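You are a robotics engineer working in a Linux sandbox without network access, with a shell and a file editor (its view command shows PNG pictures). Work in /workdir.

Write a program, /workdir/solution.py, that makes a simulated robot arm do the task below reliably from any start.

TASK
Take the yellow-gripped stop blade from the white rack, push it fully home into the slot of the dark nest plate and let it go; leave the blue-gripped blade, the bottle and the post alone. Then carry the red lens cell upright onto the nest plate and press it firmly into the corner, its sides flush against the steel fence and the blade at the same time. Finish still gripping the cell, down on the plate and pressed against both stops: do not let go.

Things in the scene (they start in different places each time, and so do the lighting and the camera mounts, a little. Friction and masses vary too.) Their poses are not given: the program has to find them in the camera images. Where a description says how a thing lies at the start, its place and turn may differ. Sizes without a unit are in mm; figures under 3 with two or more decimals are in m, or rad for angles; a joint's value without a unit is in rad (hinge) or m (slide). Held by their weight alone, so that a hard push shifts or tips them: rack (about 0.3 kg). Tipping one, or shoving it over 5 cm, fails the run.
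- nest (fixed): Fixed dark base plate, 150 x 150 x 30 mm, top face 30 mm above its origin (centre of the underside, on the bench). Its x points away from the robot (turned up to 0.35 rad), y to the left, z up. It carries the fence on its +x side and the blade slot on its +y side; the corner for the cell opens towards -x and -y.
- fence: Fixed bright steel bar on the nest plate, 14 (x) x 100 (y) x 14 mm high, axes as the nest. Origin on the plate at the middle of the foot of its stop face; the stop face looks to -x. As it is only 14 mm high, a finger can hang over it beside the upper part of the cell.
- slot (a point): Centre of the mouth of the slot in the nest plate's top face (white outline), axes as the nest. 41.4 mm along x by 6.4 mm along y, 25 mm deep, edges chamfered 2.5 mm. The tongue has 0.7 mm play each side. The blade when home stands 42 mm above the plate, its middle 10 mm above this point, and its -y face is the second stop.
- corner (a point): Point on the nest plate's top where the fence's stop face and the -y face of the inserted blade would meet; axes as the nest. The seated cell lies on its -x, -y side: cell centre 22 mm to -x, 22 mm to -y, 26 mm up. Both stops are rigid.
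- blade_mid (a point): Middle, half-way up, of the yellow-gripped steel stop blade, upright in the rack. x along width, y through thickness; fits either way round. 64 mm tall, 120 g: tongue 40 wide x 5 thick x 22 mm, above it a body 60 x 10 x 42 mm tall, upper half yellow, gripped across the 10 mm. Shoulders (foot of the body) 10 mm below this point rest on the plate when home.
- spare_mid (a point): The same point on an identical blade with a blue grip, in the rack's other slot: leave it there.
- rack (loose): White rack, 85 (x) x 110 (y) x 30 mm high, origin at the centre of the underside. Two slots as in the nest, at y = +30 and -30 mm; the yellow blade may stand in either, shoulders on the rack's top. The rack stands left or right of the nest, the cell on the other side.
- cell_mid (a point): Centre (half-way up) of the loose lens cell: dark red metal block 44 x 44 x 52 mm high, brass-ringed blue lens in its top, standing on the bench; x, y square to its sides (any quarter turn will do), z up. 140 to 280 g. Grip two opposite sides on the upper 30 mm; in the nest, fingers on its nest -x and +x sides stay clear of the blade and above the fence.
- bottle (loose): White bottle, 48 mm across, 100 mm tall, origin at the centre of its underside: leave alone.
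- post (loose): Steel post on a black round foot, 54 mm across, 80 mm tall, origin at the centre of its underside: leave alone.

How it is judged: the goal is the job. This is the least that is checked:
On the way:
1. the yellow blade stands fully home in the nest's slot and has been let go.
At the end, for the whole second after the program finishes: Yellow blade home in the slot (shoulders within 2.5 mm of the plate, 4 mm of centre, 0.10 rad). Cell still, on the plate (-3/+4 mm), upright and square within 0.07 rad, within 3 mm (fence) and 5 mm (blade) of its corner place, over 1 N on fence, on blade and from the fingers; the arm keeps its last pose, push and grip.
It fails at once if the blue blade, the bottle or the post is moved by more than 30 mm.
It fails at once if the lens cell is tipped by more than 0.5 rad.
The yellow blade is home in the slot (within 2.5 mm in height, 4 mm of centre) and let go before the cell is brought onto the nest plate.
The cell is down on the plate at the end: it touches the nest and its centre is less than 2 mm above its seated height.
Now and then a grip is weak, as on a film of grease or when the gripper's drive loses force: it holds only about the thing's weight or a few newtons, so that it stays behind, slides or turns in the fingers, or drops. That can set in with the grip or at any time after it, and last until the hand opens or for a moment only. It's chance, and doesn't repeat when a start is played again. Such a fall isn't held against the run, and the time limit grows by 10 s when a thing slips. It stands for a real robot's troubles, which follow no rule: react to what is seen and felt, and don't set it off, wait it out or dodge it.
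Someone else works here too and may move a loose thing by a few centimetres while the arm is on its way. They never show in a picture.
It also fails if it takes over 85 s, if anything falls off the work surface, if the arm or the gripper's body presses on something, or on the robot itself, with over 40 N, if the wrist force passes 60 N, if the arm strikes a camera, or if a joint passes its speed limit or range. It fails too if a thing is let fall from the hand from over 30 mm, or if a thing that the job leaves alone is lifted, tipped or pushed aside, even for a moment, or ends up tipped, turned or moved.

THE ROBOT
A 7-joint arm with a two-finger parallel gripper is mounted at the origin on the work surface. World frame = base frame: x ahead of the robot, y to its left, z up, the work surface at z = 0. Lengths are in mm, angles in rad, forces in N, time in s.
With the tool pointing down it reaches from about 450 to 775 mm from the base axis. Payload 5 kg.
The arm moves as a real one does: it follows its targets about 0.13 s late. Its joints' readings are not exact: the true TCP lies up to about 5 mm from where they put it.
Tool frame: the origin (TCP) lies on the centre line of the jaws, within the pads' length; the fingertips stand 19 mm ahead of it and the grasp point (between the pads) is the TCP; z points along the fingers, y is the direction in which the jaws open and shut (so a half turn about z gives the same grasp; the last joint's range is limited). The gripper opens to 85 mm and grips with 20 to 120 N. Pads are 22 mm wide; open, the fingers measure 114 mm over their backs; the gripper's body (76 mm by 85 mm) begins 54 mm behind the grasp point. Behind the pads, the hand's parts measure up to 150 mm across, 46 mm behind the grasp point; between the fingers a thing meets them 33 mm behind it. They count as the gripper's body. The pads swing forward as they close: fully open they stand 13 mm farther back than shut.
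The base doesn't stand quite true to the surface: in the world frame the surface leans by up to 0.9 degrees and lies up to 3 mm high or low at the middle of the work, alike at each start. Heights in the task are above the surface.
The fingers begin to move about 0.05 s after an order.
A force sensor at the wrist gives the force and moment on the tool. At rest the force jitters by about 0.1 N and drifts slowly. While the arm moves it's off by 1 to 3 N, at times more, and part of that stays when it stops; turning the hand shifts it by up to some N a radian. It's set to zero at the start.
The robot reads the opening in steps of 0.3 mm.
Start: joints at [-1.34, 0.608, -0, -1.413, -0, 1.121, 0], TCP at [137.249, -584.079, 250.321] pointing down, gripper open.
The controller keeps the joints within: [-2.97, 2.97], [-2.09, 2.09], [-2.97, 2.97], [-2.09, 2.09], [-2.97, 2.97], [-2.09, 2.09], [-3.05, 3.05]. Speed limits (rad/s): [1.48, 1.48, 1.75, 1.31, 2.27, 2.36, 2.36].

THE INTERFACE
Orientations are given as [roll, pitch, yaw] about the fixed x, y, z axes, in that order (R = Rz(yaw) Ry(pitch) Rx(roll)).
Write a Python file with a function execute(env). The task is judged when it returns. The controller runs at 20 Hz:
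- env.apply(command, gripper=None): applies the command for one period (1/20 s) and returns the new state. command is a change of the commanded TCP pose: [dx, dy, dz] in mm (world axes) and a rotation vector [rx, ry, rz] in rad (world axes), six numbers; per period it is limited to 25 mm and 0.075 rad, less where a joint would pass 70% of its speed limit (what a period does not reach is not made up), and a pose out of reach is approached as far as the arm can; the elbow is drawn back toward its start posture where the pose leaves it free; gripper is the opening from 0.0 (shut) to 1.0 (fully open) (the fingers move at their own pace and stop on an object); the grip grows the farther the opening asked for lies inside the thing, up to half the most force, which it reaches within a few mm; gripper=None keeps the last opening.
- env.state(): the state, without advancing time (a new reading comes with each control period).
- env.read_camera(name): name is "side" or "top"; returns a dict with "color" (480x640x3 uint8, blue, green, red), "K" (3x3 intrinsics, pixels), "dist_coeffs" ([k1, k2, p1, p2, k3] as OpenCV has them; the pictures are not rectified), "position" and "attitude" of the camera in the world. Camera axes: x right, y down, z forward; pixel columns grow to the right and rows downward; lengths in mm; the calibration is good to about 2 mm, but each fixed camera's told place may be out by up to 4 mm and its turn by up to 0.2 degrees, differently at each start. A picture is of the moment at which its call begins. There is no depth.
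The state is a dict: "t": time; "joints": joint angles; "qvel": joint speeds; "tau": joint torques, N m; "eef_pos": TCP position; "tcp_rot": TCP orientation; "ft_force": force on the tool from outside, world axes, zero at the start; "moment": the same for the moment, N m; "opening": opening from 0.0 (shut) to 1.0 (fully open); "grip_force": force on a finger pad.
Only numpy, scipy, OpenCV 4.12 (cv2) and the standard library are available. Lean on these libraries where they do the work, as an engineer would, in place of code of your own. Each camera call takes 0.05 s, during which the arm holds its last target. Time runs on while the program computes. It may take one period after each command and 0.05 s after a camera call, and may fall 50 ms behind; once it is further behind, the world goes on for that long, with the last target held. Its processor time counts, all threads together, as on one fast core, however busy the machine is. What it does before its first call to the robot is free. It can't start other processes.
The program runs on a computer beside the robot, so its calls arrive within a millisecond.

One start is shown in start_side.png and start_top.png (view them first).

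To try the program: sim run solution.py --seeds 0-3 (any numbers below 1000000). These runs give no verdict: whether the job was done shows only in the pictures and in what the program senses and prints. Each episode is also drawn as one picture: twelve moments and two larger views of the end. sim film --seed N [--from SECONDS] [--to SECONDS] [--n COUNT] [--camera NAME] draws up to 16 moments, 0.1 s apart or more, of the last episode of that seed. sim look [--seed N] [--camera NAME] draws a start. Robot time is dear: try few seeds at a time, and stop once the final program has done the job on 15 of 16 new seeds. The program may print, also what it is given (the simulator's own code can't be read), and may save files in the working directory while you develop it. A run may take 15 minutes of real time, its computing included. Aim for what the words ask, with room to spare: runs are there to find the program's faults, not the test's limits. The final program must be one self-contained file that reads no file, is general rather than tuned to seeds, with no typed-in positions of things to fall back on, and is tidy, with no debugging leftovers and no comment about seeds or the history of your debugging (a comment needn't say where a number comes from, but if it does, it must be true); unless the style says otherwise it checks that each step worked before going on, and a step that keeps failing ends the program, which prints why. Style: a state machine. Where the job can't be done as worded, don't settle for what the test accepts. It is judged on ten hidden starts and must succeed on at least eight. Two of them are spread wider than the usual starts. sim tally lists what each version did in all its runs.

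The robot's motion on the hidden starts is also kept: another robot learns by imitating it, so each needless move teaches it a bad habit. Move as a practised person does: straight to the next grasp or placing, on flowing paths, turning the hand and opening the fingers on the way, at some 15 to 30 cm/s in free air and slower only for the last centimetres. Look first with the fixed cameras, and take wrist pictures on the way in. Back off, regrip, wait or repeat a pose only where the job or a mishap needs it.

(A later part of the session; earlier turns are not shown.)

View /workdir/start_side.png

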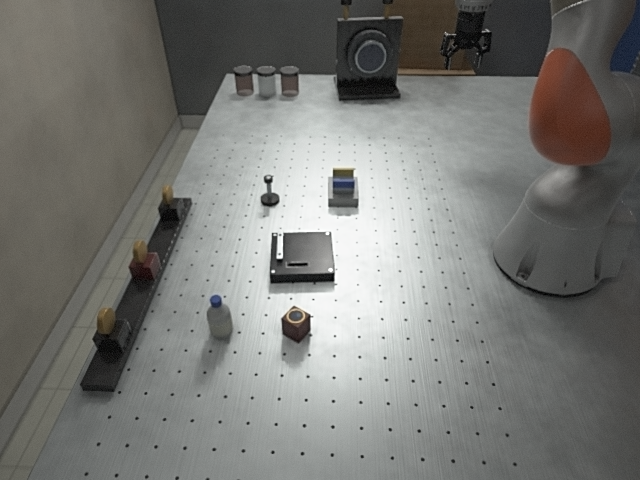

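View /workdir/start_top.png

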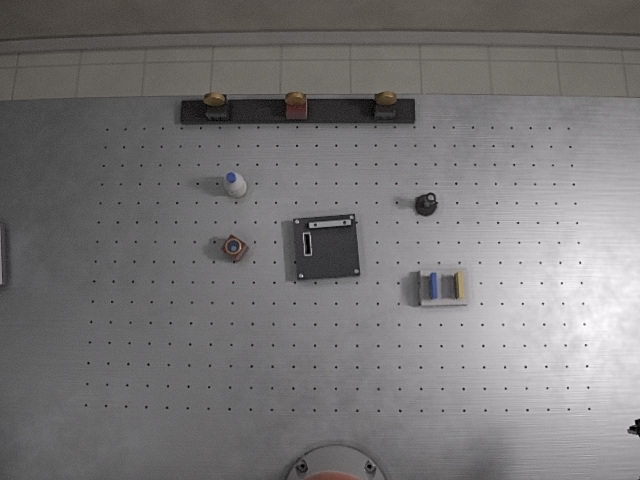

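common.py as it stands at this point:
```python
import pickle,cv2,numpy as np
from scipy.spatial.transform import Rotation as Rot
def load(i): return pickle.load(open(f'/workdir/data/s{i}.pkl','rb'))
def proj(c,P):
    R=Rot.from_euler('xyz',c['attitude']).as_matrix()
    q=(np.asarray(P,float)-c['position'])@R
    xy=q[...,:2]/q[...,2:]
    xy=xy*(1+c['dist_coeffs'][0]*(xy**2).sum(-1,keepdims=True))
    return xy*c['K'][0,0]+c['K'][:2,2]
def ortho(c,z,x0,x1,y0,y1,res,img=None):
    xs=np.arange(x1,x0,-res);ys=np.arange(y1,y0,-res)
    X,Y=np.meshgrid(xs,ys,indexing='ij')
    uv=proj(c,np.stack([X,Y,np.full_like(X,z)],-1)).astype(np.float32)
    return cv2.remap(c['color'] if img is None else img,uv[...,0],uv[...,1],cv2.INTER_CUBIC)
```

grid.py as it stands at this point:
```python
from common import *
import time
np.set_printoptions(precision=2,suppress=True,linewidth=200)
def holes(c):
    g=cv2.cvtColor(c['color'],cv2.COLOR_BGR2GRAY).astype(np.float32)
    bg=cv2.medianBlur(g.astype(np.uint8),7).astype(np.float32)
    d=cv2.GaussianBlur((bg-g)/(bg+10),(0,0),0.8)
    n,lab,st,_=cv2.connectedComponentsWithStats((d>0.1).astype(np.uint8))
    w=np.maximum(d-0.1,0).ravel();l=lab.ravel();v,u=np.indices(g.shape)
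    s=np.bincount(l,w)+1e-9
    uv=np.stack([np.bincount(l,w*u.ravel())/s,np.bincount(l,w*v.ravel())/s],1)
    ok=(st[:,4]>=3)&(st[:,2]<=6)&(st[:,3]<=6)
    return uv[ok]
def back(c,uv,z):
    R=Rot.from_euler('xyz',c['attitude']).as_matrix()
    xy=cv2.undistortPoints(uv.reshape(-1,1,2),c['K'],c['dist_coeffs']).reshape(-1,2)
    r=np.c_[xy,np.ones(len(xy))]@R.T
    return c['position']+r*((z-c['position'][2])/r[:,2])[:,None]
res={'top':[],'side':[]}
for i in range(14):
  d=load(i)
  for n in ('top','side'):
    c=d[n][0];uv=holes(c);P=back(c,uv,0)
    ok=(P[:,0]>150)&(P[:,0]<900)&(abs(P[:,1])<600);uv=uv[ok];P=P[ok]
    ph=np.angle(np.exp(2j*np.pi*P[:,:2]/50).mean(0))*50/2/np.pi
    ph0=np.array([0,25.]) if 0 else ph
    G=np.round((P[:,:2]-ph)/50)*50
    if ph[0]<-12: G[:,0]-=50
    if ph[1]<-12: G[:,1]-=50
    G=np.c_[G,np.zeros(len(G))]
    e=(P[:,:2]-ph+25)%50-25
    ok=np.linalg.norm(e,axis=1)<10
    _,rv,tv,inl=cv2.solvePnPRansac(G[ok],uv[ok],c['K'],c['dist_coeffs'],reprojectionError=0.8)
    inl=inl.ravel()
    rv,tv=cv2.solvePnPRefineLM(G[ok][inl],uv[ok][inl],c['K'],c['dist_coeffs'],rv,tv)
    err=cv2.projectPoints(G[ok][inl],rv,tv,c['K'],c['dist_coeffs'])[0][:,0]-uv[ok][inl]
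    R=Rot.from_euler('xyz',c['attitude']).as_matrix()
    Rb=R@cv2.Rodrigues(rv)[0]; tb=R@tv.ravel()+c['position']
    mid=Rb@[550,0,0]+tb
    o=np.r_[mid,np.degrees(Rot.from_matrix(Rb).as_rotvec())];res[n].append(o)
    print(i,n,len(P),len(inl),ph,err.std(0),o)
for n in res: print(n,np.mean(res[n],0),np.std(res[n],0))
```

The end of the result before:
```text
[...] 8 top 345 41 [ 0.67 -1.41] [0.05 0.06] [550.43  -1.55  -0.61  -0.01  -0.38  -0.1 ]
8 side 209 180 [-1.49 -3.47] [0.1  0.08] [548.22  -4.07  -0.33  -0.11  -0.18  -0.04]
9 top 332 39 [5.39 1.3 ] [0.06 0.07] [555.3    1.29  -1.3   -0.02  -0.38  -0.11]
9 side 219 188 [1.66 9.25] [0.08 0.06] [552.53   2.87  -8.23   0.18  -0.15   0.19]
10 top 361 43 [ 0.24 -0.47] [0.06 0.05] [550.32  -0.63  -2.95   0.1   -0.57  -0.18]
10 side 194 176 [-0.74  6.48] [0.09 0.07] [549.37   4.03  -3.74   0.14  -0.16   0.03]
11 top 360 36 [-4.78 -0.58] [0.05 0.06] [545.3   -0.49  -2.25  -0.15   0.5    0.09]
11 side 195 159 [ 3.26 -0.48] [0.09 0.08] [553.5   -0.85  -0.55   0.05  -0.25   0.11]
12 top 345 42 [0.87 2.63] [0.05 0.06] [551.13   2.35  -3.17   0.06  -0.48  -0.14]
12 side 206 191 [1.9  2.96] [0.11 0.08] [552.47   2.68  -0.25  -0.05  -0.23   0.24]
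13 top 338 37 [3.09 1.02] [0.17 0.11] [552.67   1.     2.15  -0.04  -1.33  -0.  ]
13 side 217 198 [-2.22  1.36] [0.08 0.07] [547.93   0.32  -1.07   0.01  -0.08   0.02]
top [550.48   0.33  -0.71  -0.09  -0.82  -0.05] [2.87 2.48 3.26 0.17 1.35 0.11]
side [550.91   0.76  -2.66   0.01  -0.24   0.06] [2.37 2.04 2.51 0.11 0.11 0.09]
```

```bash
cd /workdir; python3 - <<'E'
s=open('grid.py').read()
a=s.index("    _,rv,tv,inl=");b=s.index("    err=")
s=s[:a]+'''    inl=np.arange(ok.sum())
    for th in (3,1,0.5,0.5):
        _,rv,tv=cv2.solvePnP(G[ok][inl],uv[ok][inl],c['K'],c['dist_coeffs'])
        inl=np.nonzero(np.linalg.norm(cv2.projectPoints(G[ok],rv,tv,c['K'],c['dist_coeffs'])[0][:,0]-uv[ok],axis=1)<th)[0]
'''+s[b:]
open('grid.py','w').write(s)
E
python3 grid.py
```

```text
0 top 345 316 [3.88 1.64] [0.06 0.07] [553.81   1.44  -0.77   0.02  -0.29  -0.11]
0 side 223 202 [-1.35  4.17] [0.08 0.06] [548.62  -0.06  -4.94   0.08  -0.09  -0.02]
1 top 360 343 [-3.03  8.05] [0.06 0.07] [547.25   7.62  -3.42   0.19  -0.23   0.04]
1 side 191 175 [-0.13  2.21] [0.08 0.06] [549.65  -0.83  -3.86  -0.03  -0.18  -0.05]
2 top 346 315 [6.02 0.51] [0.06 0.09] [555.69   0.59   0.69  -0.06  -0.45  -0.  ]
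2 side 192 176 [7.1  7.14] [0.08 0.06] [557.13   3.32  -4.57   0.07  -0.49   0.11]
3 top 342 318 [ 0.82 -2.98] [0.06 0.08] [550.8   -2.75   0.26  -0.17  -0.27  -0.01]
3 side 187 171 [-0.07  0.75] [0.08 0.07] [549.62   0.43   0.64  -0.23  -0.29  -0.07]
4 top 363 348 [-3.3 -1.3] [0.06 0.06] [547.21  -1.12  -4.07  -0.08  -0.18  -0.21]
4 side 208 180 [0.58 4.23] [0.09 0.07] [551.03  -0.21  -5.86   0.11  -0.21   0.12]
5 top 381 353 [-1.04  0.34] [0.06 0.08] [549.38   0.33  -2.96  -0.01  -0.3   -0.17]
5 side 197 181 [0.82 2.29] [0.08 0.07] [550.85  -0.17  -2.8    0.09  -0.31   0.05]
6 top 358 336 [-1.11 -2.42] [0.06 0.07] [548.9   -2.01  -0.58  -0.23  -0.3    0.14]
6 side 202 174 [0.64 2.69] [0.08 0.08] [550.17   2.06  -0.61  -0.06  -0.42  -0.05]
7 top 349 330 [-0.98 -1.78] [0.06 0.08] [549.27  -1.63  -2.05  -0.09  -0.41   0.11]
7 side 215 195 [1.55 2.07] [0.08 0.06] [551.68   1.13  -1.04  -0.03  -0.27   0.14]
8 top 345 319 [ 0.67 -1.41] [0.06 0.07] [550.59  -1.53  -0.54  -0.02  -0.27  -0.12]
8 side 209 179 [-1.49 -3.47] [0.1  0.08] [548.21  -4.05  -0.29  -0.12  -0.18  -0.04]
9 top 332 319 [5.39 1.3 ] [0.06 0.08] [555.39   1.33  -1.52  -0.05  -0.31  -0.11]
9 side 219 188 [1.66 9.25] [0.08 0.06] [552.53   2.87  -8.23   0.18  -0.15   0.19]
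10 top 361 342 [ 0.24 -0.47] [0.06 0.08] [550.35  -0.64  -2.56   0.1   -0.25  -0.17]
10 side 194 175 [-0.74  6.48] [0.08 0.06] [549.39   4.04  -3.77   0.14  -0.17   0.03]
11 top 360 342 [-4.78 -0.58] [0.06 0.06] [545.33  -0.53  -1.16  -0.1   -0.15   0.09]
11 side 195 166 [ 3.26 -0.48] [0.09 0.08] [553.5   -0.87  -0.58   0.05  -0.24   0.11]
12 top 345 323 [0.87 2.63] [0.06 0.08] [551.2    2.32  -2.93   0.08  -0.37  -0.12]
12 side 206 189 [1.9  2.96] [0.1  0.07] [552.48   2.66  -0.25  -0.06  -0.23   0.24]
13 top 338 314 [3.09 1.02] [0.06 0.08] [552.78   1.08   0.96  -0.08  -0.4   -0.  ]
13 side 217 198 [-2.22  1.36] [0.08 0.07] [547.93   0.32  -1.07   0.01  -0.08   0.02]
top [550.57   0.32  -1.48  -0.04  -0.3   -0.05] [2.94 2.48 1.52 0.11 0.08 0.11]
side [550.91   0.76  -2.66   0.01  -0.24   0.06] [2.37 2.04 2.52 0.11 0.11 0.09]
```

```bash
cd /workdir; cat > vis0.py <<'E'
import pickle,cv2,numpy as np
from scipy.spatial.transform import Rotation as Rot
from scipy.optimize import least_squares
from common import load
np.set_printoptions(precision=3,suppress=True,linewidth=200)
class Cam:
    def __init__(s,c):
        s.K=c['K'];s.dist=c['dist_coeffs'];s.R=Rot.from_euler('xyz',c['attitude']).as_matrix();s.p=np.array(c['position'])
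        g=cv2.cvtColor(c['color'],cv2.COLOR_BGR2GRAY)
        bg=cv2.medianBlur(g,7).astype(np.float32)
        d=cv2.GaussianBlur((bg-g)/(bg+10),(0,0),0.8)-0.1
        n,lab,st,_=cv2.connectedComponentsWithStats((d>0).astype(np.uint8))
        v,u=np.nonzero(lab);w=d[v,u];l=lab[v,u]
        uv=np.c_[np.bincount(l,w*u),np.bincount(l,w*v)]/(np.bincount(l,w)+1e-9)[:,None]
        uv=uv[(st[:,4]>=3)&(st[:,2:4].max(1)<=6)]
        P=s.back(uv,0);G=np.round(P/50)*50
        ok=(P[:,0]>150)&(P[:,0]<900)&(abs(P[:,1])<600)&(np.linalg.norm(P-G,axis=1)<18)
        G=G[ok];uv=uv[ok];inl=np.ones(len(G),bool)
        for th in (3,1,0.5,0.5):
            _,rv,tv=cv2.solvePnP(G[inl],uv[inl],s.K,s.dist)
            inl=np.linalg.norm(cv2.projectPoints(G,rv,tv,s.K,s.dist)[0][:,0]-uv,axis=1)<th
        s.R=cv2.Rodrigues(rv)[0].T;s.p=-s.R@tv.ravel()
    def rays(s,uv):
        xy=cv2.undistortPoints(np.asarray(uv,float).reshape(-1,1,2),s.K,s.dist).reshape(-1,2)
        return np.c_[xy,np.ones(len(xy))]@s.R.T
    def back(s,uv,z):
        r=s.rays(uv);return s.p+r*((z-s.p[2])/r[:,2])[:,None]
    def proj(s,P):
        q=(np.asarray(P,float)-s.p)@s.R;xy=q[...,:2]/q[...,2:]
        return xy*(1+s.dist[0]*(xy**2).sum(-1,keepdims=True))*s.K[0,0]+s.K[:2,2]
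def local(cam,img,pose,z,half,res):
    t=np.arange(half,-half-1e-9,-res);X,Y=np.meshgrid(t,t,indexing='ij');c,s=np.cos(pose[2]),np.sin(pose[2])
    uv=cam.proj(np.stack([pose[0]+c*X-s*Y,pose[1]+s*X+c*Y,np.full_like(X,z)],-1)).astype(np.float32)
    return cv2.remap(img,uv[...,0],uv[...,1],cv2.INTER_CUBIC)
if __name__=='__main__':
  acc={k:[] for k in ('t30','t44','s30','s44')};poses=[]
  for i in range(14):
    d=load(i);cam=Cam(d['top'][0]);cs=Cam(d['side'][0])
    im=np.mean([c['color'] for c in d['top']],0).astype(np.float32).mean(2)
    ims=np.mean([c['color'] for c in d['side']],0).astype(np.float32).mean(2)
    o=local(cam,im,(600,0,0),30,250,2)
    m=(o<0.6*np.median(o)).astype(np.uint8);m=cv2.morphologyEx(m,cv2.MORPH_OPEN,np.ones((3,3)))
    c=max(cv2.findContours(m,0,1)[0],key=cv2.contourArea);(u,v),wh,a=cv2.minAreaRect(c)
    pose=np.array([850-2*v,250-2*u,-np.radians((a+45)%90-45)])
    for it in range(3):
        o=local(cam,im,pose,30,90,0.5);t=np.arange(90,-90.01,-.5);E=[]
        for k,oo in enumerate((o,o.T)):
          for sg in (1,-1):
            for sl in (slice(60,180),slice(180,300)):
              g=np.gradient(oo[:,sl].mean(1))*-sg;w=np.maximum(g-0.5*g[abs(t*sg-75)<5].max(),0)*(abs(t*sg-75)<5);E.append((w*t).sum()/w.sum())
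        E=np.array(E);dx=E[:4].mean();dy=E[4:].mean();da=(-(E[0]-E[1]+E[2]-E[3])+(E[4]-E[5]+E[6]-E[7]))/4/60
        c,s=np.cos(pose[2]),np.sin(pose[2]);pose+=[c*dx-s*dy,s*dx+c*dy,da]
    print(i,pose,E);poses.append(pose)
    for z in (30,44):
        o=local(cam,im,pose,z,90,0.25);acc[f't{z}'].append(o/np.median(o))
        o=local(cs,ims,pose,z,90,0.25);acc[f's{z}'].append(o/np.median(o))
  A={k:np.mean(v,0) for k,v in acc.items()};pickle.dump((A,poses),open('nestavg.pkl','wb'))
  cv2.imwrite('pics/z.png',np.clip(np.vstack([np.hstack([A['t30'],A['t44']]),np.hstack([A['s30'],A['s44']])])*70,0,255).astype(np.uint8))
E
python3 vis0.py
```

View /workdir/pics/z.png

```text
0 [611.157 -12.342  -0.343] [ 74.906  74.834 -74.835 -74.901  74.851  74.695 -74.769 -74.755]
1 [616.872  63.012   0.314] [ 75.117  74.981 -74.987 -75.107  74.878  74.898 -74.772 -75.016]
2 [619.035  18.632  -0.284] [ 75.253  74.977 -75.13  -75.031  74.969  74.903 -74.853 -74.862]
3 [476.034  36.794   0.057] [ 75.128  75.065 -75.325 -74.886  74.792  75.138 -74.964 -74.941]
4 [595.874 -54.761  -0.292] [ 74.99   74.994 -74.731 -74.219  74.855  74.845 -74.729 -74.794]
5 [552.892 -46.74   -0.149] [ 74.926  75.012 -74.952 -75.149  74.966  75.155 -74.979 -75.169]
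6 [541.714  -3.217  -0.086] [ 74.265  74.233 -74.257 -74.244  74.888  74.897 -74.878 -74.907]
7 [599.172 -39.577  -0.209] [ 79.021  79.402 -75.017 -76.46   75.62   74.315 -74.403 -75.599]
8 [498.681 -57.97    0.202] [ 74.523  74.407 -74.356 -74.563  74.905  74.645 -74.758 -74.797]
9 [642.037 -90.578   0.196] [ 75.004  75.054 -74.935 -75.121  74.798  74.902 -74.728 -74.975]
10 [ 520.041 -107.433   -0.246] [ 75.075  74.867 -74.856 -75.1    75.092  74.927 -74.899 -75.13 ]
11 [622.159 -16.81   -0.326] [ 75.067  75.024 -75.144 -74.897  74.741  74.861 -74.862 -74.764]
12 [462.908 -51.905  -0.224] [ 75.085  75.036 -74.558 -74.561  74.751  75.118 -74.9   -74.931]
13 [583.762  39.865  -0.165] [ 75.316  75.151 -75.262 -75.197  74.92   75.077 -74.873 -75.127]
```

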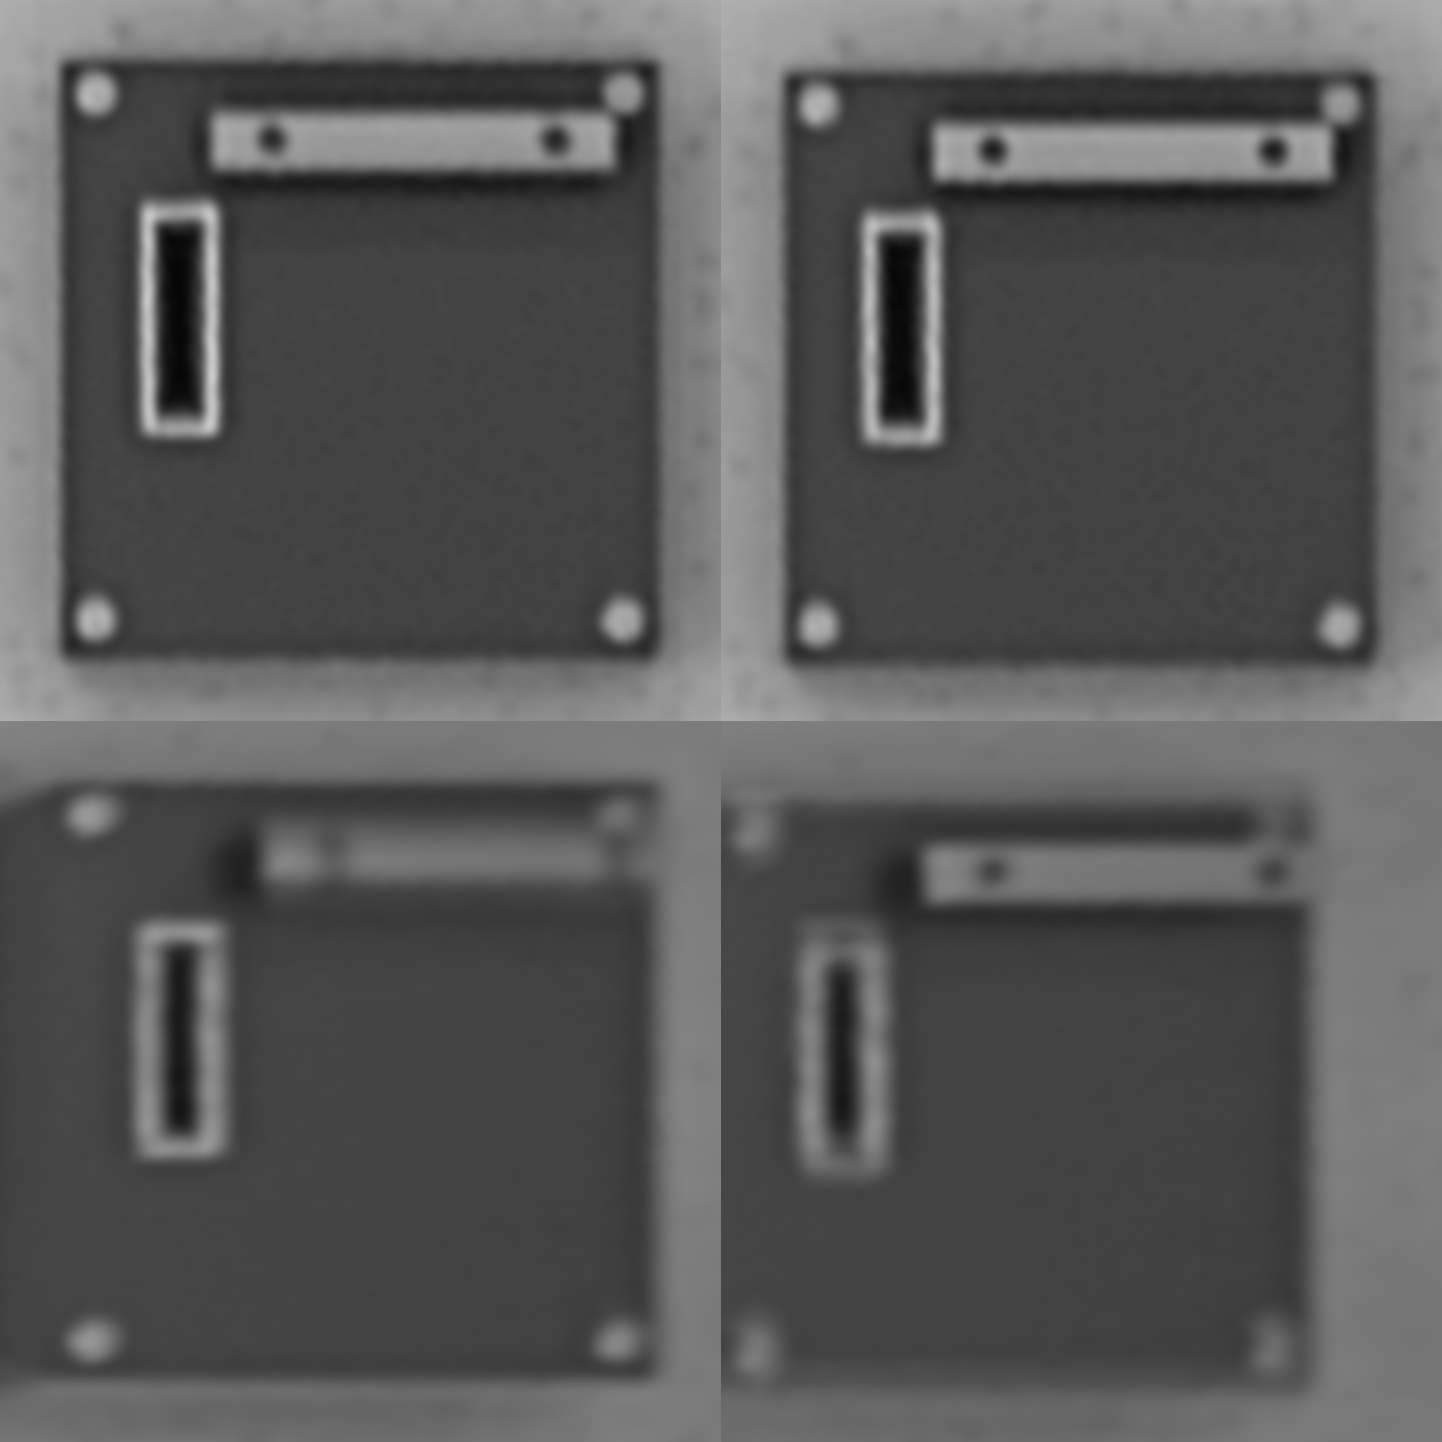

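```bash
cd /workdir; cat > vis.py <<'E'
import cv2
import numpy as np
from scipy.optimize import least_squares
from scipy.spatial.transform import Rotation
cv2.setNumThreads(1)
HOLE_PITCH=50.
def pose(x=0., y=0., z=0., yaw=0., pitch=0., roll=0.):
    T = np.eye(4)
    T[:3, :3] = Rotation.from_euler("xyz", [roll, pitch, yaw]).as_matrix()
    T[:3, 3] = x, y, z
    return T
def at(T, points):
    return np.asarray(points, float) @ T[:3, :3].T + T[:3, 3]
CUBE = np.array([np.roll([[s, s*a, b] for a, b in ((-1, -1), (1, -1), (1, 1), (-1, 1))], k, axis=1) for k in range(3) for s in (1, -1)], float)
def box(centre, size):
    return np.add(centre, CUBE * np.divide(size, 2))
def patch(centre, sx, sy):
    return box(centre, (sx, sy, 0))[4:5]
def disc(centre, r):
    a = np.arange(8) * np.pi / 4
    return (centre + 1.05*r * np.c_[np.cos(a), np.sin(a), 0 * a])[None]
class Camera:
    def __init__(s,c):
        s.K=c['K'];s.dist=c['dist_coeffs'];s.R=Rotation.from_euler('xyz',c['attitude']).as_matrix();s.p=np.array(c['position'])
        R0,p0=s.R,s.p
        g=cv2.cvtColor(c['color'],cv2.COLOR_BGR2GRAY)
        bg=cv2.medianBlur(g,7).astype(np.float32)
        d=cv2.GaussianBlur((bg-g)/(bg+10),(0,0),0.8)-0.1
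        n,lab,st,_=cv2.connectedComponentsWithStats((d>0).astype(np.uint8))
        v,u=np.nonzero(lab);w=d[v,u];l=lab[v,u]
        uv=np.c_[np.bincount(l,w*u),np.bincount(l,w*v)]/(np.bincount(l,w)+1e-9)[:,None]
        uv=uv[(st[:,4]>=3)&(st[:,2:4].max(1)<=6)]
        P=s.back(uv,0);G=np.round(P/50)*50
        ok=(P[:,0]>150)&(P[:,0]<900)&(abs(P[:,1])<600)&(np.linalg.norm(P-G,axis=1)<18)
        G=G[ok];uv=uv[ok];inl=np.ones(len(G),bool)
        for th in (3,1,0.5,0.5):
            _,rv,tv=cv2.solvePnP(G[inl],uv[inl],s.K,s.dist)
            inl=np.linalg.norm(cv2.projectPoints(G,rv,tv,s.K,s.dist)[0][:,0]-uv,axis=1)<th
        s.R=cv2.Rodrigues(rv)[0].T;s.p=-s.R@tv.ravel()
        s.bench=np.eye(4);s.bench[:3,:3]=R0@s.R.T;s.bench[:3,3]=p0-s.bench[:3,:3]@s.p
        u,v=np.round(uv[inl]+3).astype(int).clip(0,[639,479]).T
        col=c['color'][v,u].astype(float);col=col[col.max(1)<245]
        s.gain=col.mean()/col.mean(0)
    def rays(s,uv):
        xy=cv2.undistortPoints(np.asarray(uv,float).reshape(-1,1,2),s.K,s.dist).reshape(-1,2)
        r=np.c_[xy,np.ones(len(xy))]@s.R.T
        return r/np.linalg.norm(r,axis=1,keepdims=True)
    def back(s,uv,z):
        r=s.rays(uv);return s.p+r*((z-s.p[2])/r[:,2])[:,None]
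    def proj(s,P):
        q=(np.asarray(P,float)-s.p)@s.R;xy=q[...,:2]/q[...,2:]
        return xy*(1+s.dist[0]*(xy**2).sum(-1,keepdims=True))*s.K[0,0]+s.K[:2,2]
    def cover(s,rays,faces,blur):
        v=faces-s.p
        n=np.cross(np.roll(v,-1,1),v)
        n=n[np.einsum('ij,ij->i',n[:,0],v[:,2])>0]
        n*=0.85*s.K[0,0]/blur/np.linalg.norm(n,axis=2,keepdims=True)
        e=np.tanh(n@rays.T);k=e.shape[1]//2
        return np.maximum(e[:,:k]+e[:,k:],0).prod(1)/2**k
class Patch:
    def __init__(s,cam,img,solids,tint,margin,blur,hidden=None):
        s.cam=cam;s.blur=blur
        m=np.zeros(img.shape[:2],np.uint8)
        for so in solids:
            h=cv2.convexHull(np.round(cam.proj(so.reshape(-1,3))).astype(np.int32))
            cv2.fillConvexPoly(m,h,1)
            if margin>0: cv2.polylines(m,[h],True,1,2*margin)
        if margin<0: m=cv2.erode(m,None,iterations=-margin)
        if hidden is not None: m[hidden]=0
        uv=cv2.findNonZero(m)[:,0];s.uv=uv
        s.rays=cam.rays(uv);s.val=(img[uv[:,1],uv[:,0]]*cam.gain)@np.array(tint,float).T
        s.ramp=np.c_[np.ones(len(uv)),(uv-uv.mean(0))/20].T
    def resid(s,solids):
        B=s.ramp;ridge=[1e-3]*3;s.idx=[]
        for so in solids:
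            c=s.cam.cover(s.rays,so,s.blur);t=c.sum(0,keepdims=True)
            s.idx.append(len(B))
            B=np.vstack([B*(1-t),t,c]);ridge+=[1e-2]+[2.]*len(c)
        s.col=np.linalg.solve(B@B.T+np.diag(ridge),B@s.val);s.pred=B.T@s.col
        return (s.pred-s.val).ravel()
def fit(views,model,x0,tint,margin,blur):
    x=np.array(x0,float)
    ps=[Patch(c,i,model(x),tint,margin,blur) for c,i in views]
    def f(d):
        so=model(x+d);return np.concatenate([p.resid(so) for p in ps])
    r=least_squares(f,np.zeros(len(x)),x_scale='jac',method='lm',ftol=1e-3,max_nfev=12*len(x));f(r.x)
    return x+r.x,ps
NEST=[patch((0,0,30),150,150),patch((10,45,30),56.5,18),patch((10,45,30),51,12.5),box((52,-13,37),(14,100,14))]+[patch((a,b,32),8,8) for a in (-66,66) for b in (-66,66)]
GRIP=box((0,0,21.5),(60,10,21))
CELL=[box((0,0,0),(44,44,52)),disc(np.array((0,0,27.)),19),disc(np.array((0,0,27.)),15)]
GREY=[[1/3]*3];YELLOW=[[-1,.5,.5]];RED=[[-.2,-.8,1]]
def ortho(cam,img,z):
    X,Y=np.mgrid[300:880:2.5,-560:560:2.5]
    uv=cam.proj(np.stack([X,Y,0*X+z],-1)).astype(np.float32)
    return cv2.remap(img,uv,None,cv2.INTER_LINEAR)*cam.gain.astype(np.float32)
def rect(m):
    c=max(cv2.findContours(m.astype(np.uint8),0,1)[0],key=cv2.contourArea)
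    (x,y),wh,a=cv2.minAreaRect((c[:,0,::-1]*2.5+[300,-560]).astype(np.float32))
    return np.array([x,y,np.radians(a+90*(wh[1]>wh[0]))])
def wrap(a,p): return (a+p/2)%p-p/2
def detect(top,it,side=None,is_=None,verbose=False):
    o=ortho(top,it,30);g=o.mean(2)
    m=cv2.morphologyEx((cv2.medianBlur(g,5)<0.55*cv2.morphologyEx(cv2.blur(g,(9,9)),cv2.MORPH_CLOSE,np.ones((85,85)))+5).astype(np.uint8),cv2.MORPH_CLOSE,np.ones((7,7)))
    m=cv2.morphologyEx(m,cv2.MORPH_OPEN,cv2.getStructuringElement(2,(21,21)))
    n=rect(m);n[2]=wrap(n[2],np.pi/2)
    nm=lambda p:[at(pose(p[0],p[1],0,p[2]),s) for s in NEST]
    n,_=fit([(top,it)],nm,n,GREY,3,1.5);n,pn=fit([(top,it)],nm,n,GREY,2,.6)
    o=ortho(top,it,68);y=cv2.blur(np.minimum(o[...,1],o[...,2])-o[...,0],(3,3))
    b=rect(y>0.5*y.max());b[2]=wrap(b[2],np.pi)
    bm=lambda p:[at(pose(p[0],p[1],40,p[2]),GRIP)]
    b,pb=fit([(top,it)],bm,b,YELLOW,4,1.)
    o=ortho(top,it,45);r=cv2.blur(o[...,2]-o[...,1]-np.maximum(o[...,1]-o[...,0],0)*.5,(15,15))
    k=np.unravel_index(r.argmax(),r.shape);c=np.array(k)*2.5+[300,-560]
    cm=lambda p:[at(pose(p[0],p[1],26,p[2]),s) for s in CELL]
    T=RED+[[.15]*3]
    c,pc=min((fit([(top,it)],cm,[*c,a],T,5,.9) for a in (0,.52,1.05)),key=lambda r:np.mean((r[1][0].pred-r[1][0].val)**2))
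    c,pc=fit([(top,it)],cm,c,T,4,.8)
    if side:
        n2,qn=fit([(side,is_)],nm,n,GREY,2,.6);b2,qb=fit([(side,is_)],bm,b,YELLOW,3,1.);c2,qc=fit([(side,is_)],cm,c,T,4,.8)
        return n,b,c,n2,b2,c2,pn+pb+pc+qn+qb+qc
    return n,b,c
E
cat > t1.py <<'E'
from vis import *;from common import load;import time
np.set_printoptions(precision=2,suppress=True,linewidth=200)
def show(p):
    o=[];lo,hi=np.percentile(p.val[:,0],[0,100])
    for v in (p.val,p.pred):
        uv=p.uv-p.uv.min(0);n=uv.max()+1;im=np.zeros((n,n),np.uint8);im[uv[:,1],uv[:,0]]=np.clip((v[:,0]-lo)/(hi-lo)*255,0,255);o.append(cv2.resize(im,(130,130),interpolation=0))
    return np.hstack(o)
rows=[]
for i in range(14):
    d=load(i);t=time.process_time();top=Camera(d['top'][0]);side=Camera(d['side'][0])
    n,b,c,n2,b2,c2,ps=detect(top,d['top'][0]['color'],side,d['side'][0]['color'])
    k=[1,1,57.3]
    print(i,n*k,(n2-n)*k,b*k,(b2-b)*k,c*k,(c2-c)*k,round(time.process_time()-t,2))
    rows.append(np.hstack([show(p) for p in ps]))
cv2.imwrite('pics/z.png',np.vstack(rows))
E
OMP_NUM_THREADS=1 python3 t1.py
```

View /workdir/pics/z.png

```text
0 [610.88 -12.08 -19.43] [ 0.11  0.39 -0.25] [ 563.25 -212.76    8.09] [ 0.64 -1.5   0.04] [535.45 366.46  31.84] [ 2.82 23.3   0.24] 0.3
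1 [616.49  63.2   17.89] [0.94 0.37 0.54] [ 578.94 -301.79   -3.  ] [ 0.49 -0.18 -0.66] [380.78 274.66  87.19] [ 0.03  1.   -2.15] 0.28
2 [619.18  18.92 -16.31] [ 0.04  0.21 -0.28] [ 578.82 -200.37  -14.93] [ 0.35 -1.04 -0.65] [523.71 307.    14.36] [ 0.21  1.03 -0.95] 0.33
3 [476.27  37.05   3.24] [0.65 0.48 0.25] [ 478.63 -265.13  -11.37] [ 1.01  0.11 -0.06] [395.4  327.51  34.04] [ 6.5  21.35 35.33] 0.32
4 [595.47 -54.69 -16.92] [0.17 0.15 0.02] [ 571.81 -296.77  -11.04] [ 0.42 -2.35 -1.5 ] [518.77 307.31  85.06] [-0.31  1.52 -2.12] 0.31
5 [552.8  -46.32  -8.58] [ 0.34  0.21 -0.17] [442.32 166.75 -15.84] [-0.13 -1.12  0.47] [ 528.3  -271.92   23.37] [  3.58  15.25 -15.92] 0.32
6 [540.93  -3.16  -5.03] [0.23 0.38 0.1 ] [550.44 319.77  -5.74] [-0.03 -0.86 -0.13] [ 473.84 -198.08   74.28] [0.35 0.18 2.46] 0.32
7 [603.05 -39.97 -11.08] [ 0.33  0.52 -0.34] [ 580.31 -316.93   11.32] [ 1.19 -2.05  0.23] [358.66 352.39   2.22] [13.53  7.56 39.96] 0.36
8 [498.4  -58.07  11.56] [ 0.58  0.68 -0.01] [508.43 200.13  -4.4 ] [-0.01 -1.62  0.27] [ 460.85 -220.61   26.15] [ 0.48  0.85 -4.26] 0.33
9 [641.98 -90.07  11.03] [ 0.62  0.73 -0.11] [593.92 251.81  14.19] [ 0.9  -0.6  -0.09] [ 396.89 -304.93   93.96] [-0.13 -2.01 -2.11] 0.3
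10 [ 519.76 -107.27  -14.12] [ 0.43  0.14 -0.28] [ 439.2  -302.2    11.46] [-0.13 -0.96 -0.01] [450.72 224.27  40.56] [0.63 1.09 1.69] 0.28
11 [622.22 -16.87 -18.96] [-0.37  0.77 -0.15] [576.36 309.13 -12.35] [-0.51 -0.98 -0.29] [ 580.6  -322.59   43.51] [10.94 14.19 39.38] 0.29
12 [463.06 -52.2  -12.9 ] [-0.25  1.51  0.36] [ 484.44 -311.85  -13.46] [-0.67 -1.86 -0.3 ] [379.76 363.87  69.33] [0.08 1.66 0.74] 0.36
13 [584.12  40.06  -9.56] [ 0.24  0.56 -0.15] [ 571.93 -205.94  -17.29] [ 0.28 -0.94 -0.43] [525.04 253.45  46.83] [ 0.16  1.44 -2.29] 0.28
```

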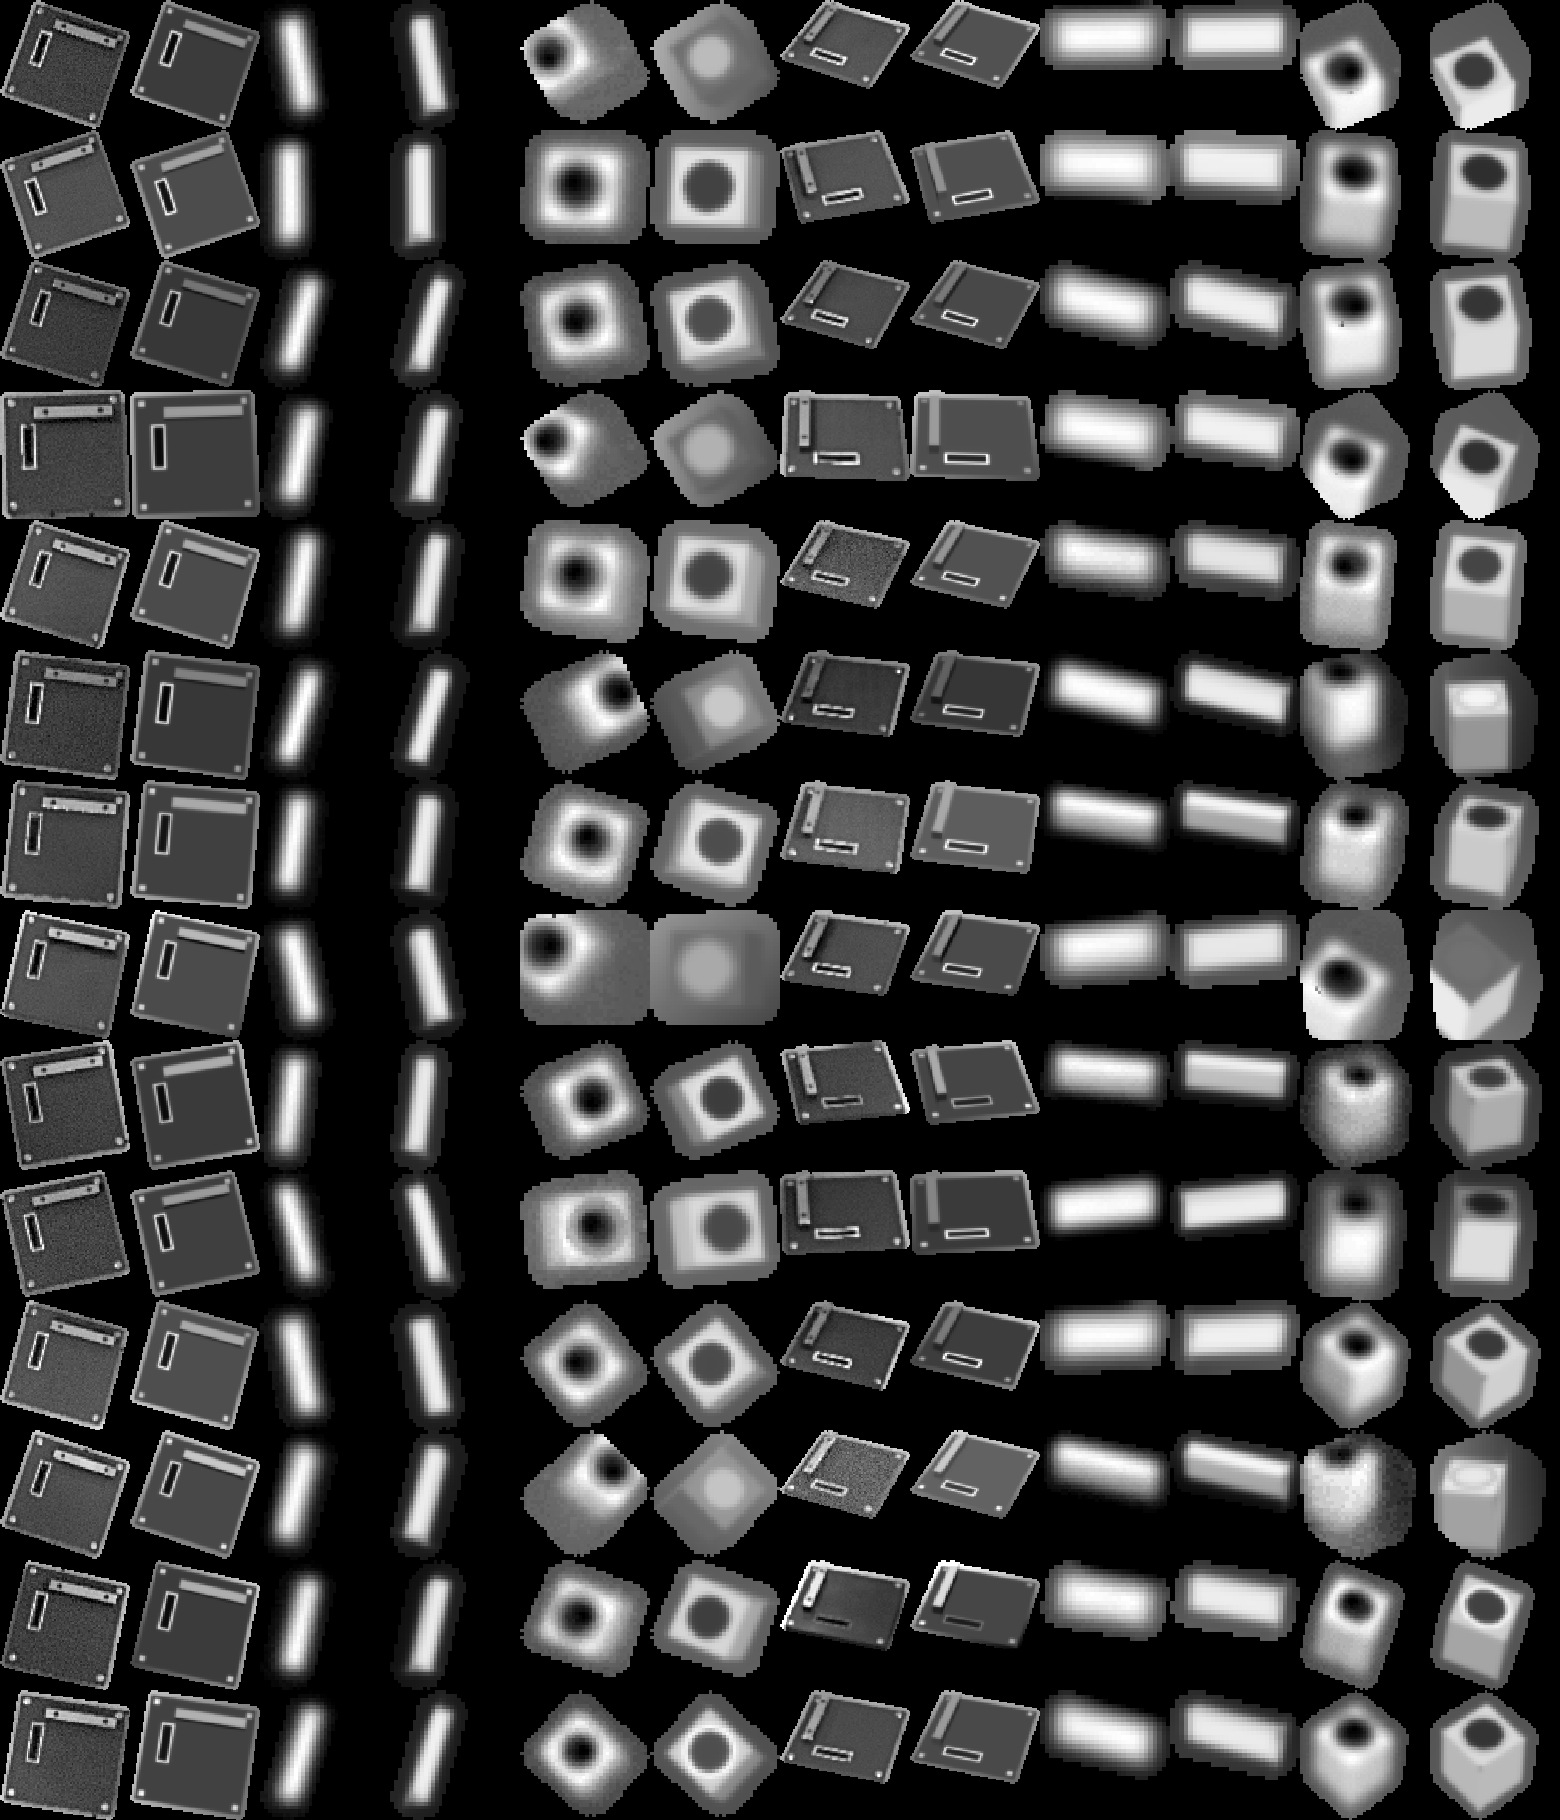

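```bash
cd /workdir; cat > rec.py <<'E'
import pickle,time
class Rec:
    def __init__(s,env): s.env=env;s.log=[];s.pics=[];s.tag=''
    def state(s): return s.env.state()
    def apply(s,c,gripper=None):
        st=s.env.apply(c,gripper=gripper);s.log.append((s.tag,list(c),gripper,st));return st
    def read_camera(s,n):
        st=s.env.state();c=s.env.read_camera(n);s.pics.append((s.tag,n,st,c));return c
    def dump(s,extra=None):
        name='/workdir/data/r_%d.pkl'%time.time_ns();pickle.dump((s.log,s.pics,extra),open(name,'wb'));print('REC',name)
E
cat > exp1.py <<'E'
import sys;sys.path.insert(0,'/workdir')
from vis import *
from rec import Rec
np.set_printoptions(precision=2,suppress=True,linewidth=200)
def execute(env):
    env=Rec(env)
    try: run(env)
    finally: env.dump()
def run(env):
    a,b_=env.read_camera('top'),env.read_camera('side');top,side=Camera(a),Camera(b_)
    n,b,c=detect(top,a['color']);print(n,b,c)
    B=pose(0,0,-4.7,0,-0.0049)
    s=env.state();cur=pose(*s['eef_pos'],*s['tcp_rot'][::-1])
    def go(T,dur,g=None,guard=None):
        nonlocal cur
        T=B@T;d=T[:3,3]-cur[:3,3];w=Rotation.from_matrix(T[:3,:3]@cur[:3,:3].T).as_rotvec();N=int(dur*20);u=np.linspace(0,1,N+1);u=u if guard else u*u*(3-2*u)
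        f0=env.state()['ft_force']
        for du in np.diff(u):
            s=env.apply(np.r_[d*du,w*du],g);cur[:3,3]+=d*du;cur[:3,:3]=Rotation.from_rotvec(w*du).as_matrix()@cur[:3,:3]
            if guard and np.linalg.norm(s['ft_force']-f0)>guard: break
    def wait(k,g=None):
        for i in range(k): s=env.apply(np.zeros(6),g)
        print(env.tag,s['t'],s['eef_pos']-cur[:3,3],(np.linalg.inv(B)@cur)[:3,3],s['ft_force'],s['moment'],s['opening']*85,s['grip_force'])
    def pics(): env.read_camera('top');env.read_camera('side')
    def tool(x,y,z,yaw): return pose(x,y,z,yaw,0,np.pi)
    env.tag='mid';go(tool(b[0]-80,b[1]-120,170,b[2]-.4),2.5,.4);wait(6);pics()
    env.tag='hover';go(tool(b[0],b[1],110,b[2]),1.2,.4);wait(6);pics()
    env.tag='down';go(tool(b[0],b[1],62,b[2]),.8);wait(6);pics()
    env.tag='close'
    for g in np.arange(30,0,-1.): env.apply(np.zeros(6),g/85)
    wait(8,0);pics()
    env.tag='lift';go(tool(b[0],b[1],100,b[2]),.8);wait(6);pics()
    sl=at(pose(n[0],n[1],0,n[2]),(10,45,0))
    env.tag='carry';go(tool(b[0],b[1],140,b[2]),.5);go(tool(sl[0],sl[1],140,n[2]),1.6);go(tool(sl[0],sl[1],92,n[2]),.6);wait(6);pics()
    env.tag='insert';go(tool(sl[0],sl[1],56,n[2]),3,guard=12);wait(8);pics()
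    env.tag='open';wait(10,.4);go(tool(sl[0],sl[1],130,n[2]),.8);wait(4);pics()
E
sim run exp1.py --seeds 2
```

```text
seed 2: ran (16.53 s, 0.23 s of it while the program computed)
  peaks (forces smoothed over 0.04 s; joint_speed as a share of its limit): {'wrist_N': 36.23, 'joint_speed': 0.28}
  printed:
    [619.18  18.92  -0.28] [ 578.82 -200.37   -0.26] [523.71 307.     0.25]
    mid 3.1333 [-0.03 -0.02 -0.  ] [ 498.82 -320.37  170.  ] [-0.01 -0.19 -0.27] [ 0.01 -0.01  0.  ] 33.99502341920375 0.0
    hover 4.7333 [-0.04 -0.03  0.01] [ 578.82 -200.37  110.  ] [0.29 0.11 0.46] [0.   0.   0.01] 33.99502341920375 0.0
    down 5.9333 [-0.01  0.01  0.03] [ 578.82 -200.37   62.  ] [-0.16 -0.03  0.45] [ 0.01 -0.   -0.01] 33.99502341920375 0.0
    close 7.9333 [0.05 0.03 0.08] [ 578.82 -200.37   62.  ] [-0.86  0.66  3.31] [ 0.13  0.08 -0.  ] 9.16387587822014 59.08918082714081
    lift 9.1333 [-0.03  0.02 -0.08] [ 578.82 -200.37  100.  ] [ 0.13  0.16 -1.5 ] [0.   0.01 0.  ] 9.16387587822014 58.3868408203125
    carry 12.2333 [-0.06 -0.    0.  ] [641.41  59.3   92.  ] [ 0.32 -0.03 -1.3 ] [-0.    0.01 -0.  ] 9.16387587822014 58.38519752025604
    insert 13.5333 [0.47 0.08 1.2 ] [641.41  59.3   82.4 ] [-7.96 -0.05 35.37] [-0.11  1.8  -0.02] 9.16387587822014 63.91633987426758
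    open 14.1333 [-0.   -0.01 -0.01] [641.41  59.3   82.4 ] [ 0.25 -0.1  -0.24] [ 0.02 -0.    0.  ] 33.99502341920375 0.0
    open 15.1333 [ 0.04  0.01 -0.17] [641.41  59.3  130.  ] [-0.47  0.34  0.12] [ 0. -0. -0.] 33.99502341920375 0.0
    REC /workdir/data/r_1799221567464704586.pkl
seed 2 drawn, picture: /workdir/pics/film_15_2.png
1 run
```

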